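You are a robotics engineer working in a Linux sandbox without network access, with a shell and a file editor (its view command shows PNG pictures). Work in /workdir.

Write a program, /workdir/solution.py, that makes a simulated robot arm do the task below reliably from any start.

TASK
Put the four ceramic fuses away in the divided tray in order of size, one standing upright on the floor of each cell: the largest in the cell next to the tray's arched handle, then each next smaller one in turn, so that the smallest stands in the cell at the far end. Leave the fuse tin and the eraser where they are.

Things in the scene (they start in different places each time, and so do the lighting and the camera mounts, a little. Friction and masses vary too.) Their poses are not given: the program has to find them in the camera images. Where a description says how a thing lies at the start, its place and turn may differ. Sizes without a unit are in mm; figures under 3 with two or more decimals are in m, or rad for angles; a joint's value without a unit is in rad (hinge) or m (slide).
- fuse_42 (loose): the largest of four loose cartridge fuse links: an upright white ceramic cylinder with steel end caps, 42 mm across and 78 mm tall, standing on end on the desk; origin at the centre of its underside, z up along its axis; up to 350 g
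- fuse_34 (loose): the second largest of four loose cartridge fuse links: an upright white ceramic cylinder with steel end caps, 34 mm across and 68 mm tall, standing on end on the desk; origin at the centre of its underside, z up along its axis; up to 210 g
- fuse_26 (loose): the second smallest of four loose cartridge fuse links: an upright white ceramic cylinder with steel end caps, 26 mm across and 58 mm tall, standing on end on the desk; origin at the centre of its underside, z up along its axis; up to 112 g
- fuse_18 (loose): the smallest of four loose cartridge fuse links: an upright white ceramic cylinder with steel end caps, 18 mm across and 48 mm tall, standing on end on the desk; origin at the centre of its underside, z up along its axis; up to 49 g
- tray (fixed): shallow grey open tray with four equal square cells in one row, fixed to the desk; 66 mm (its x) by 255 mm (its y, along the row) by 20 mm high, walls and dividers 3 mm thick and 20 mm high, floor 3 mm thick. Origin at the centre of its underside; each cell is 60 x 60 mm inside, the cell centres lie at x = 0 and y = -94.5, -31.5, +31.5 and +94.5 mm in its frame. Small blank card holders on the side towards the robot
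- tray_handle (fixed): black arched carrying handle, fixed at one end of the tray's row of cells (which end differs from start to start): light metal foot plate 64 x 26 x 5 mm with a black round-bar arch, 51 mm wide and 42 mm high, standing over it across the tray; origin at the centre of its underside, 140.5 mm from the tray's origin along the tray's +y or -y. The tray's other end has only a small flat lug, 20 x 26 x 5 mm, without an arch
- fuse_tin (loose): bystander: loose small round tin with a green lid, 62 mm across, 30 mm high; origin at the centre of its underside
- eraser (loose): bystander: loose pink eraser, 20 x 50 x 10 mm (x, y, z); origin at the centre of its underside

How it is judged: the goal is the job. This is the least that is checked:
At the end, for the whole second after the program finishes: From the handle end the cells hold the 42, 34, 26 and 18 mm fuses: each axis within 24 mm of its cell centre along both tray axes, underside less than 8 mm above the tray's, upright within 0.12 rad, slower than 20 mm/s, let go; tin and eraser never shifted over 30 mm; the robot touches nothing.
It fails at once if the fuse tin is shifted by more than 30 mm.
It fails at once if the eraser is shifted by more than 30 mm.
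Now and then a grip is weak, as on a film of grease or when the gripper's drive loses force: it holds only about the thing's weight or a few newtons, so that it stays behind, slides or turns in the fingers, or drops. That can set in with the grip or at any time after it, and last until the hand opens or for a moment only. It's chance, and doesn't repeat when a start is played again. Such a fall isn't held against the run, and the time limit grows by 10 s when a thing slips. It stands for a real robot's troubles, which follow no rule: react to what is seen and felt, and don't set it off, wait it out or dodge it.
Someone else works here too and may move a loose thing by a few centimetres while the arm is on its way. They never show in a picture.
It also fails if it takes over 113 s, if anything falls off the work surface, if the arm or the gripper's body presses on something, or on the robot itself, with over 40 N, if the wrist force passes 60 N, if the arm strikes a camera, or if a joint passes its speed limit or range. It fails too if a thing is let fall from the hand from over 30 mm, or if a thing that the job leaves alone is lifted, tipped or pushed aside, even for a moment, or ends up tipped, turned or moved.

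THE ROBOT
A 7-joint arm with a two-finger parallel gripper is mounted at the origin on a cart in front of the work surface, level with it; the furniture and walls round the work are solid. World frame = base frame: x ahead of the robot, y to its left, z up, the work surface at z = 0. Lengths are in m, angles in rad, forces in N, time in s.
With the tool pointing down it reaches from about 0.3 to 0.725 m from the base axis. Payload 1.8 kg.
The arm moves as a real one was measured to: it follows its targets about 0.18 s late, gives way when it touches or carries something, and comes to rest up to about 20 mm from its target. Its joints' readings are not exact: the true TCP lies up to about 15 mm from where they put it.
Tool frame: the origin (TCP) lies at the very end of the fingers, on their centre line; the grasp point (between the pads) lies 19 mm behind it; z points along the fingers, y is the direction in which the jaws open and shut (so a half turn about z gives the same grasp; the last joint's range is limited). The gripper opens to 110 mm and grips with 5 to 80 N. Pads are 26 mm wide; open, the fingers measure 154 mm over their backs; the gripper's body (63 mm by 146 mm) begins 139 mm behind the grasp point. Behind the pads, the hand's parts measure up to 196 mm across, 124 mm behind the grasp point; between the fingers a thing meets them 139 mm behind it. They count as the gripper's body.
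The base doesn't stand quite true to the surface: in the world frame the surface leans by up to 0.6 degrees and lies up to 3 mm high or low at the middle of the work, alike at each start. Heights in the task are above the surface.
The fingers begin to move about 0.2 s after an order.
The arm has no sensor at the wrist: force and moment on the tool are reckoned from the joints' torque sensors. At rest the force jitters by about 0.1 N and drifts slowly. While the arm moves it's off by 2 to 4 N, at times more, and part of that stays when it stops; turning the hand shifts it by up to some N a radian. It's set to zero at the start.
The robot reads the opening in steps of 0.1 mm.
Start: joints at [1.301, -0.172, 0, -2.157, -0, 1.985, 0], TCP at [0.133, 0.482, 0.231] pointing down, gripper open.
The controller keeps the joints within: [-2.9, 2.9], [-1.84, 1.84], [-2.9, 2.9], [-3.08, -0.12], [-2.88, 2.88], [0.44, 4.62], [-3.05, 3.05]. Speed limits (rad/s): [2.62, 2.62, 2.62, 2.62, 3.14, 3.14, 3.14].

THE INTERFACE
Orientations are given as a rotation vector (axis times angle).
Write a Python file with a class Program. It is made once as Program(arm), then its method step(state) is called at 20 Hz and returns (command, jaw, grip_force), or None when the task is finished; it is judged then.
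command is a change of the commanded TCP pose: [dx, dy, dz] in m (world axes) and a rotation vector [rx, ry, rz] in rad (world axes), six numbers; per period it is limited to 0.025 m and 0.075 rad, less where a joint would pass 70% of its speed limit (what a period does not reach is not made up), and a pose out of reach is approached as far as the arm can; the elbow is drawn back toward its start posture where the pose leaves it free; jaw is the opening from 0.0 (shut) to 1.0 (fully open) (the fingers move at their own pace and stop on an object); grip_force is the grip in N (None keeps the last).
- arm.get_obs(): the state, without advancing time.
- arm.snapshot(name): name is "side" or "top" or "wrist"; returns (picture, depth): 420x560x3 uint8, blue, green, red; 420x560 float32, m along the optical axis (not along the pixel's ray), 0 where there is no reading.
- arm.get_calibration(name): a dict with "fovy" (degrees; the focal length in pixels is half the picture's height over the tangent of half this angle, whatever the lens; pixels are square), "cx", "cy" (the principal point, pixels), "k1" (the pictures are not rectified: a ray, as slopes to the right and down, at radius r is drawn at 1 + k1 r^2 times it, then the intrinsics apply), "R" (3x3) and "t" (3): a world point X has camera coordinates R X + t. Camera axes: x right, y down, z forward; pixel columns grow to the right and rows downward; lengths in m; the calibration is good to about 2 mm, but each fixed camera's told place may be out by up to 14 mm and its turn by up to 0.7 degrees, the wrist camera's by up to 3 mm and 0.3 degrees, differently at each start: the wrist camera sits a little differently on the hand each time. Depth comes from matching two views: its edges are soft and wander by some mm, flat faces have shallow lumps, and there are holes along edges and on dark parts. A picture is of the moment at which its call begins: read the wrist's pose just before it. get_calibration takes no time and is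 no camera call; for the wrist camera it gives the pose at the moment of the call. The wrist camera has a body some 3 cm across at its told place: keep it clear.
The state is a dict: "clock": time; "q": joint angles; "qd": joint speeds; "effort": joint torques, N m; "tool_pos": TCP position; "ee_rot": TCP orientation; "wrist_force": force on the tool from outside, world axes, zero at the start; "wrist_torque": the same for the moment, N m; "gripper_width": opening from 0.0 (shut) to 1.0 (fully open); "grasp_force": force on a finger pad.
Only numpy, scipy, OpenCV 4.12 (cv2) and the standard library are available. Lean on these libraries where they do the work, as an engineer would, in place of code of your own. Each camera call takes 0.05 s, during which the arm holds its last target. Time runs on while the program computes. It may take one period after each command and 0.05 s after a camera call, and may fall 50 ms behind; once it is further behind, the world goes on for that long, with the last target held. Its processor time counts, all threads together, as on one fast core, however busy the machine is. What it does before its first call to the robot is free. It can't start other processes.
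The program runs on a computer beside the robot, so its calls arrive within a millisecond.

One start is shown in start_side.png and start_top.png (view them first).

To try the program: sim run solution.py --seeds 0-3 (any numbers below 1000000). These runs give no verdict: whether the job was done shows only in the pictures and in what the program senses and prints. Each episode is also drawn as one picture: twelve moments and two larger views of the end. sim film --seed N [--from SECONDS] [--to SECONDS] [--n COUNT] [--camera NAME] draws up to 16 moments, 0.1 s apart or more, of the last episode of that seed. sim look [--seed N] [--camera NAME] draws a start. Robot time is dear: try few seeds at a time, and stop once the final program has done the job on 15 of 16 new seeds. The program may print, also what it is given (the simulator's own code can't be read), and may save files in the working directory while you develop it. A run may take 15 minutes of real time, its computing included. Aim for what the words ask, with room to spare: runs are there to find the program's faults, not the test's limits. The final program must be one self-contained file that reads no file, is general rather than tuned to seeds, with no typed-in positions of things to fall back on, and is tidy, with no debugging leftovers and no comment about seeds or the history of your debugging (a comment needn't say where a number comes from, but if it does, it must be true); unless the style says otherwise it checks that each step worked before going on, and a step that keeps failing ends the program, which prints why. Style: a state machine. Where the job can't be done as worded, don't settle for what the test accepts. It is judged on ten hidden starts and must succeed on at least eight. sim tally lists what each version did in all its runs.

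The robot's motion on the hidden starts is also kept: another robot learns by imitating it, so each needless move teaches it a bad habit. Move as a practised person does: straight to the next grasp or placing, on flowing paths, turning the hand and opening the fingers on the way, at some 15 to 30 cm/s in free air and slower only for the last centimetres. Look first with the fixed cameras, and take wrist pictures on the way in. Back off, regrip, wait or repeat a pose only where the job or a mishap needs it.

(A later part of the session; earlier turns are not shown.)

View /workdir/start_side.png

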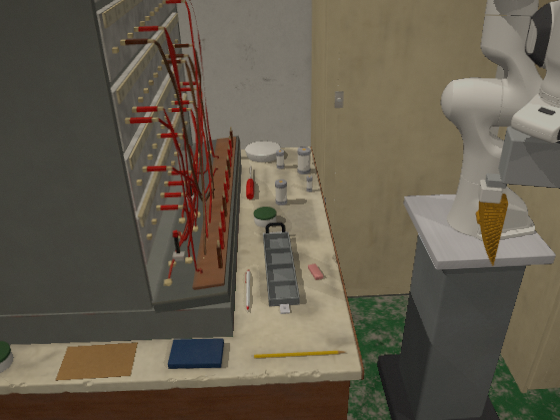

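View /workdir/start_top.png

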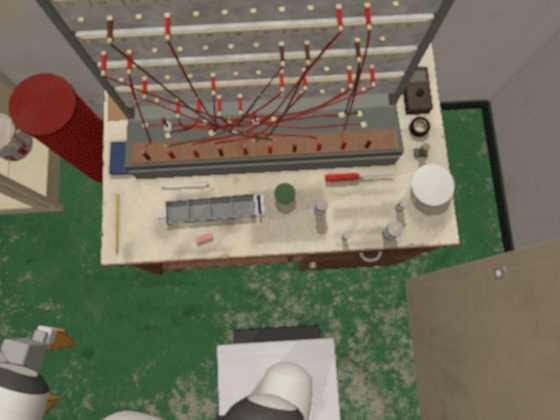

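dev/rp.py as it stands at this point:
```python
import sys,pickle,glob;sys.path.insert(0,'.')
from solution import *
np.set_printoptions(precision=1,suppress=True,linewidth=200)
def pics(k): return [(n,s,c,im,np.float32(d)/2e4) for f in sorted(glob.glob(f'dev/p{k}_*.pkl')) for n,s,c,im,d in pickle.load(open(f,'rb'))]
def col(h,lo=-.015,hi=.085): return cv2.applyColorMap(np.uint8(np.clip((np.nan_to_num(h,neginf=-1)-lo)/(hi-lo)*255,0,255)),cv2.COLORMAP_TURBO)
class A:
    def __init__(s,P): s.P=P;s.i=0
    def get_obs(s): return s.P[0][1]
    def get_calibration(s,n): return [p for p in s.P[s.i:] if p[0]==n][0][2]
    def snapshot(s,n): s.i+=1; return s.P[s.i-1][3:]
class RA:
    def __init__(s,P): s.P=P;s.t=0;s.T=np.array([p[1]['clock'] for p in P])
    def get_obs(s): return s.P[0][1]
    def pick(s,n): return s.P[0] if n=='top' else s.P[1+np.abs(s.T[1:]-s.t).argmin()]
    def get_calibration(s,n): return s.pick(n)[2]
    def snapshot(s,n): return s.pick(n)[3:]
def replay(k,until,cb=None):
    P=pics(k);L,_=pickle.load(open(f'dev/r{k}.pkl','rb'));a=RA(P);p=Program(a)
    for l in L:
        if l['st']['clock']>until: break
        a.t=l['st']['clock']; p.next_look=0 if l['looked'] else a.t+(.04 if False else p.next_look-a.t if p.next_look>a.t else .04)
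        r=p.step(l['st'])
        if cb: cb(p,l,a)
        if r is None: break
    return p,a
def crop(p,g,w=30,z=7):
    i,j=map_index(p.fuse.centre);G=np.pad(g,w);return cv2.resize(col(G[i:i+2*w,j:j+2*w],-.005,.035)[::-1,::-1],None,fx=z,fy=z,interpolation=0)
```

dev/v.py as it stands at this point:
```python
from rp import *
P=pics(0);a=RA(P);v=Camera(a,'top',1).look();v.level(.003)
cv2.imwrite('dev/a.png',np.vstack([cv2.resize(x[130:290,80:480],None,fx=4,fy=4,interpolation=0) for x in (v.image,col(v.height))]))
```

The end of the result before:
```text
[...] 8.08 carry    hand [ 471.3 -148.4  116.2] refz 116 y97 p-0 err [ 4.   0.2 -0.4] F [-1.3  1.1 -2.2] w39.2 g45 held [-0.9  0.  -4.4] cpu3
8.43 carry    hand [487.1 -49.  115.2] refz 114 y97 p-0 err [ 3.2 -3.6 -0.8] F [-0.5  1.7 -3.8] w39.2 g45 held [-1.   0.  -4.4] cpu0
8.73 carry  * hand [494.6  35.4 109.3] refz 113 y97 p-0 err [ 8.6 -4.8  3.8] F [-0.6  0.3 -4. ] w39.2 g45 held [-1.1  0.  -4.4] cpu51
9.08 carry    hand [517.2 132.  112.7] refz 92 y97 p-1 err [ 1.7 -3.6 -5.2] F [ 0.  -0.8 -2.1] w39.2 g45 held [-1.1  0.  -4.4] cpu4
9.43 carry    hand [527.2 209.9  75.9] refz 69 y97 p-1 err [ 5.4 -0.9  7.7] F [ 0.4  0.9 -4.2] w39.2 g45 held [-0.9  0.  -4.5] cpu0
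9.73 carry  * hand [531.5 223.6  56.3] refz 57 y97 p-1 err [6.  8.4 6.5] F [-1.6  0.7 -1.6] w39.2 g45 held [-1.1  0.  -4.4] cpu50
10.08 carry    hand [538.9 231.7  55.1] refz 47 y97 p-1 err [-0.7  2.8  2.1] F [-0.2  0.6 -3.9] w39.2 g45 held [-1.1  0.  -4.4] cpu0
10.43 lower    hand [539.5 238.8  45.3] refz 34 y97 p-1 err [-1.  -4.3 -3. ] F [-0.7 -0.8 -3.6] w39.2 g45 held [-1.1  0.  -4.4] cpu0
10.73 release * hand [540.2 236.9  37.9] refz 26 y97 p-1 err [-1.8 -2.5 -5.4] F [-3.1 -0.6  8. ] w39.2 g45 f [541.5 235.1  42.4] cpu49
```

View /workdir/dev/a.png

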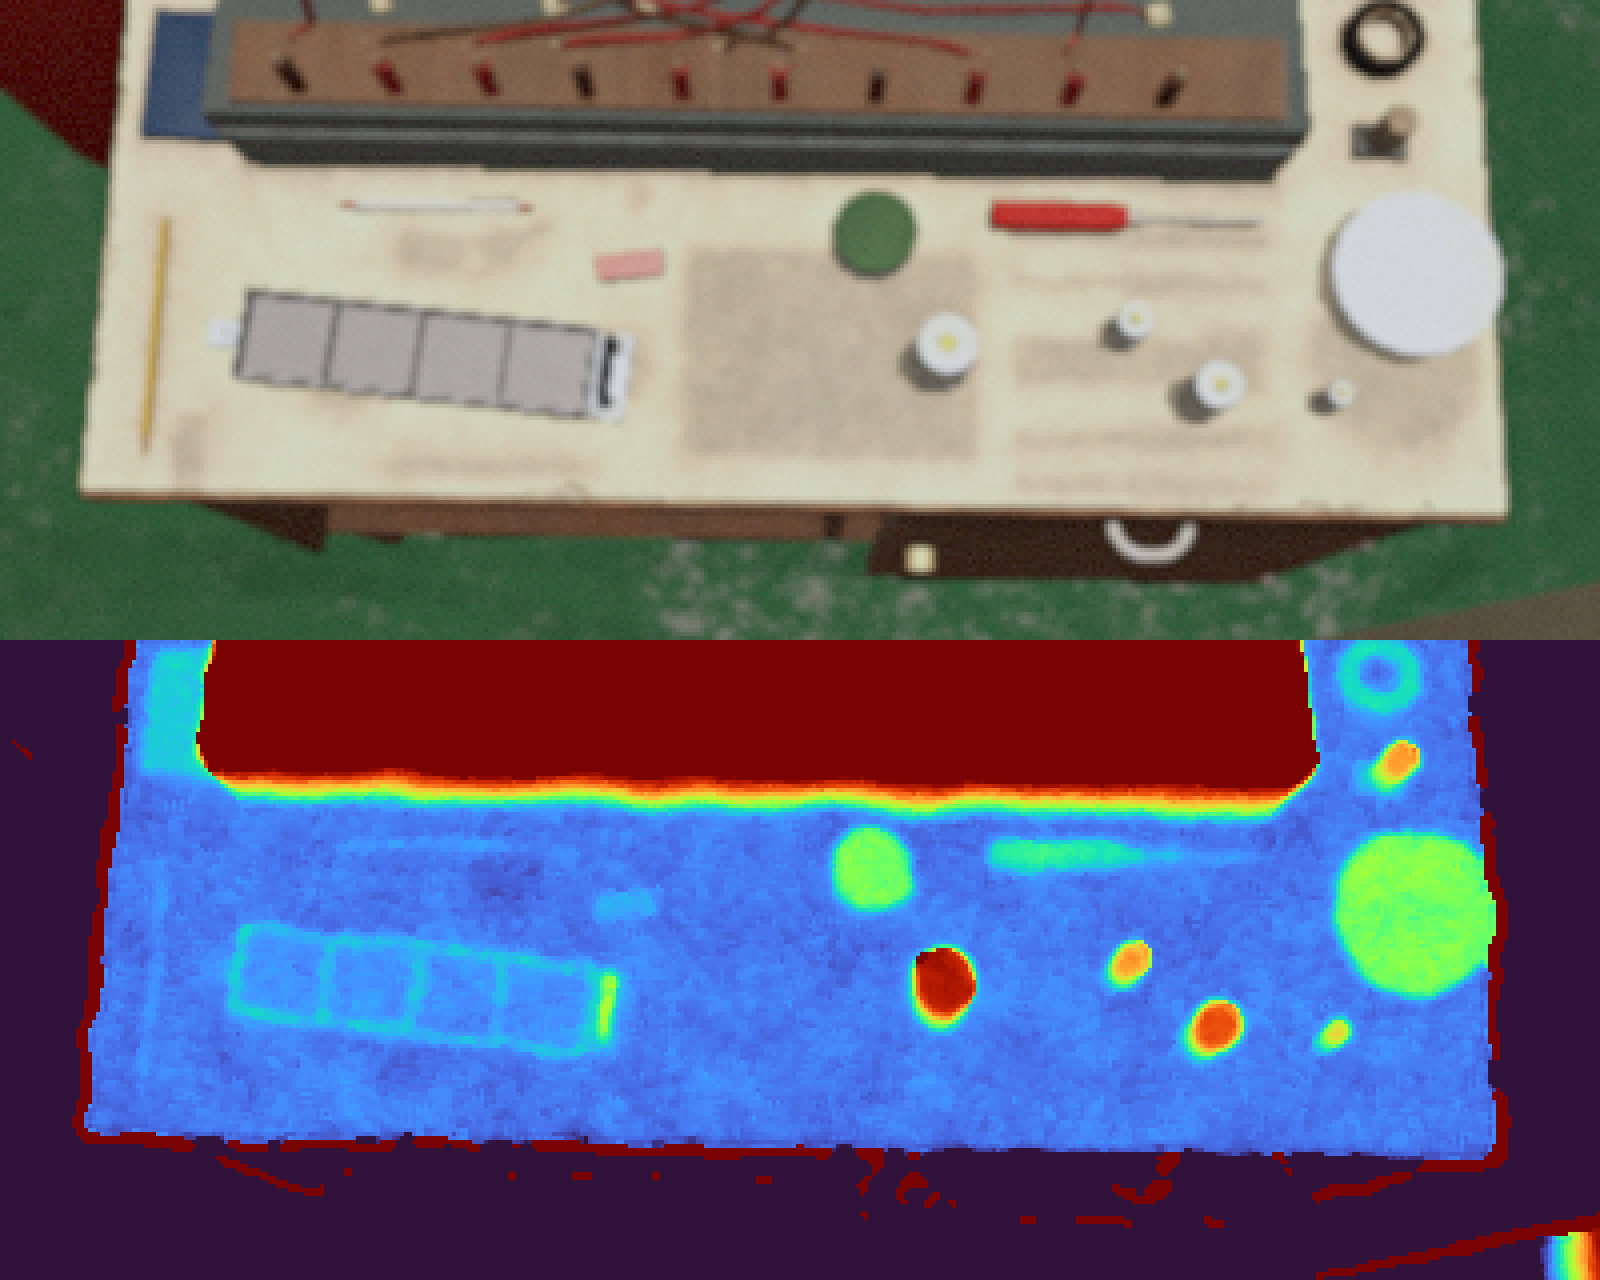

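```bash
cd /workdir; cat > dev/v.py <<'E'
from rp import *
np.set_printoptions(precision=2)
L,_=pickle.load(open('dev/r1.pkl','rb'))
for l in L[:150:5]: print('%.2f'%l['st']['clock'],l['st']['q'],l['st']['qd'][[0,2]],l['err'][:3]*1e3,l['trim'][:3]*1e3)
P=pics(0);a=RA(P);view=Camera(a,'top',1).look();view.level(.003)
height = np.where(view.valid, view.height, 0).astype(np.float32)
smooth = cv2.GaussianBlur(cv2.morphologyEx(height, cv2.MORPH_CLOSE, disc(1)), (0, 0), 0.8)
print(np.int32(height[203:218,356:370]*1e3))
peaks = (smooth == cv2.dilate(smooth, disc(4))) & (smooth > 0.036) & (smooth < TALL)
for r,c in np.argwhere(peaks):
    if view.points[r,c,0]>.3: print(r,c,view.points[r,c]*1e3)
E
python3 dev/v.py; cp dev/p0_00.pkl dev/top12.pkl
```

```text
0.00 [ 1.3  -0.17 -0.   -2.16  0.    1.99  0.  ] [-0.  0.] [0. 0. 0.] [0. 0. 0.]
0.53 [ 1.3  -0.17 -0.   -2.16 -0.    1.99  0.  ] [ 0.   -0.04] [ 0.93 -1.31  1.26] [ 0.41 -0.56  0.71]
0.78 [ 1.28 -0.27 -0.04 -2.27 -0.01  1.98 -0.06] [-0.18 -0.23] [ 2.63 -6.23  4.99] [ 1.27 -2.8   5.08]
1.13 [ 1.21 -0.54 -0.12 -2.48 -0.06  1.94 -0.23] [-0.23 -0.24] [-1.43 -0.23 -5.86] [-0.48 -0.55 -1.57]
1.43 [ 1.13 -0.72 -0.2  -2.61 -0.14  1.89 -0.37] [-0.35 -0.29] [ 0.93 -1.93  1.58] [ 0.51 -1.31  0.24]
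1.78 [ 0.98 -0.89 -0.31 -2.69 -0.24  1.81 -0.6 ] [-0.45 -0.31] [-1.6  -2.73 -0.98] [-0.58 -1.74  0.07]
2.13 [ 0.8  -0.99 -0.43 -2.71 -0.36  1.76 -0.86] [-0.54 -0.39] [-4.08 -2.48  0.58] [-1.78 -1.81 -0.1 ]
2.43 [ 0.66 -0.99 -0.55 -2.69 -0.45  1.76 -1.09] [-0.38 -0.41] [ 0.73 -4.93  5.15] [ 0.05 -3.03  4.93]
2.78 [ 0.56 -0.9  -0.72 -2.61 -0.53  1.84 -1.36] [-0.19 -0.52] [ 0.09 -8.57 -0.83] [-0.11 -4.93  2.67]
3.13 [ 0.53 -0.66 -0.92 -2.49 -0.55  2.   -1.62] [ 0.02 -0.65] [-1.87 -6.57  3.77] [-0.99 -4.73  5.58]
3.43 [ 0.63 -0.43 -1.17 -2.35 -0.43  2.12 -1.9 ] [ 0.74 -1.14] [  2.34 -10.     5.68] [ 0.74 -6.47  7.95]
3.78 [ 1.   -0.21 -1.61 -2.22 -0.29  2.2  -2.08] [ 0.85 -0.88] [ 12.72 -34.96  -1.23] [  7.02 -22.46   7.36]
4.13 [ 1.19 -0.27 -1.82 -2.15 -0.38  2.2  -2.09] [ 0.4  -0.47] [ 12.56 -12.71 -12.37] [ 15.97 -30.2   -5.59]
4.43 [ 1.28 -0.41 -1.93 -2.08 -0.47  2.18 -2.09] [ 0.27 -0.26] [  4.46 -10.51  -1.12] [ 15.97 -33.24  -5.13]
4.78 [ 1.32 -0.52 -1.97 -2.01 -0.56  2.14 -2.07] [ 0. -0.] [ 2.97 -9.4   1.53] [ 17.52 -40.17  -3.09]
5.13 [ 1.35 -0.57 -2.   -2.   -0.64  2.14 -2.02] [ 0.16 -0.18] [ 6.12 -4.76 -1.06] [ 22.75 -43.3   -4.44]
5.43 [ 1.36 -0.63 -2.01 -1.98 -0.68  2.15 -2.  ] [0. 0.] [ 2.47 -4.69  2.61] [ 24.66 -47.76  -1.61]
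5.78 [ 1.37 -0.66 -2.02 -1.98 -0.74  2.15 -1.97] [ 0.05 -0.04] [-0.25  1.21 -4.88] [ 24.33 -44.6   -6.06]
6.08 [ 1.37 -0.71 -2.02 -1.98 -0.77  2.16 -1.95] [ 0. -0.] [-2.03 -1.75  0.46] [ 23.99 -44.85  -6.29]
6.38 [ 1.37 -0.71 -2.02 -1.98 -0.78  2.16 -1.94] [0.   0.01] [-2.54 -0.64  1.25] [ 22.4  -45.56  -3.65]
6.73 [ 1.32 -0.71 -1.94 -1.97 -0.78  2.12 -1.94] [-0.22  0.29] [-7.49  0.93  5.3 ] [ 16.14 -45.44  -0.87]
7.08 [ 1.24 -0.65 -1.82 -1.97 -0.72  2.04 -1.94] [-0.02  0.12] [-4.87  2.18 -0.52] [ 13.31 -43.51  -2.79]
7.43 [ 1.18 -0.61 -1.69 -2.09 -0.67  2.05 -1.87] [-0.14  0.49] [ 1.02 -0.38 -0.07] [ 15.49 -44.3   -3.11]
7.73 [ 1.16 -0.53 -1.56 -2.22 -0.62  2.11 -1.73] [-0.03  0.42] [-1.84 -7.12 -1.64] [ 14.26 -47.32  -4.35]
8.08 [ 1.17 -0.44 -1.42 -2.31 -0.52  2.17 -1.61] [0.12 0.3 ] [ 4.01  0.17 -0.43] [ 16.73 -44.65  -4.95]
8.43 [ 1.27 -0.32 -1.34 -2.34 -0.38  2.22 -1.51] [0.38 0.18] [ 3.19 -3.64 -0.78] [ 16.65 -46.29  -5.33]
8.73 [ 1.38 -0.17 -1.31 -2.33 -0.18  2.27 -1.49] [0.28 0.18] [ 8.62 -4.76  3.77] [ 19.18 -47.    -2.18]
9.08 [ 1.37  0.09 -1.13 -2.23  0.11  2.27 -1.49] [-0.17  0.62] [ 1.67 -3.61 -5.15] [ 16.78 -46.78  -6.31]
9.43 [ 1.26  0.31 -0.9  -2.1   0.28  2.27 -1.49] [-0.32  0.5 ] [ 5.38 -0.9   7.68] [ 18.91 -46.13  -0.57]
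9.73 [ 1.17  0.36 -0.8  -2.06  0.32  2.28 -1.49] [-0.28  0.26] [5.95 8.4  6.51] [ 22.91 -39.02   3.36]
[[ 0  0  0  0  0  0  0  1  1  0 -1 -2 -2 -2]
 [ 0  0  0  0  0  0  4  6  6  2  0  0 -2 -2]
 [ 1  0  0  0  7 19 26 26 37 37  2  0 -1  0]
 [ 0  0  1 10 27 41 44 47 47 52 46  1  0  0]
 [ 0  0  9 26 40 50 54 51 51 51 55 36 -1 -2]
 [ 0  5 18 38 50 55 56 56 54 52 54 43 -2 -3]
 [ 2 12 30 49 50 56 58 58 56 54 54 35  0 -1]
 [ 6 19 39 48 56 56 56 58 56 51 51 35  0  0]
 [10 26 45 52 55 55 56 56 55 51 50 33  0 -1]
 [15 28 44 52 54 55 54 54 50 49 41  5 -1 -2]
 [14 25 40 48 50 53 50 49 40 40 11  1 -1 -1]
 [13 24 31 39 44 44 41 35 27 10  1  0 -2  0]
 [ 9 15 24 30 34 34 31 24 10  5  0 -1  0  0]
 [ 6 10 17 20 23 23 19  9  5  0 -2 -3 -1  2]
 [ 3  5 10 10 13 10  6  5  1  0 -2 -1  0  1]]
0 9 [1146.25  800.32   76.36]
0 21 [1148.16  765.37   74.42]
0 35 [1146.26  721.09   77.74]
0 44 [1143.94  691.88   81.36]
0 58 [1144.89  650.09   80.83]
94 430 [ 868.42 -466.85   47.85]
105 429 [ 829.93 -459.61   54.64]
110 418 [ 817.35 -428.7    46.98]
114 428 [ 805.3  -457.66   46.47]
118 420 [ 791.93 -433.06   47.54]
119 432 [ 790.09 -468.81   45.6 ]
158 430 [ 665.59 -452.16   57.14]
209 363 [ 513.77 -255.96   58.72]
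210 314 [ 504.13 -118.05   81.46]
217 316 [ 484.91 -123.45   80.36]
228 383 [ 458.67 -307.66   68.45]
228 414 [ 463.76 -398.68   47.08]
```

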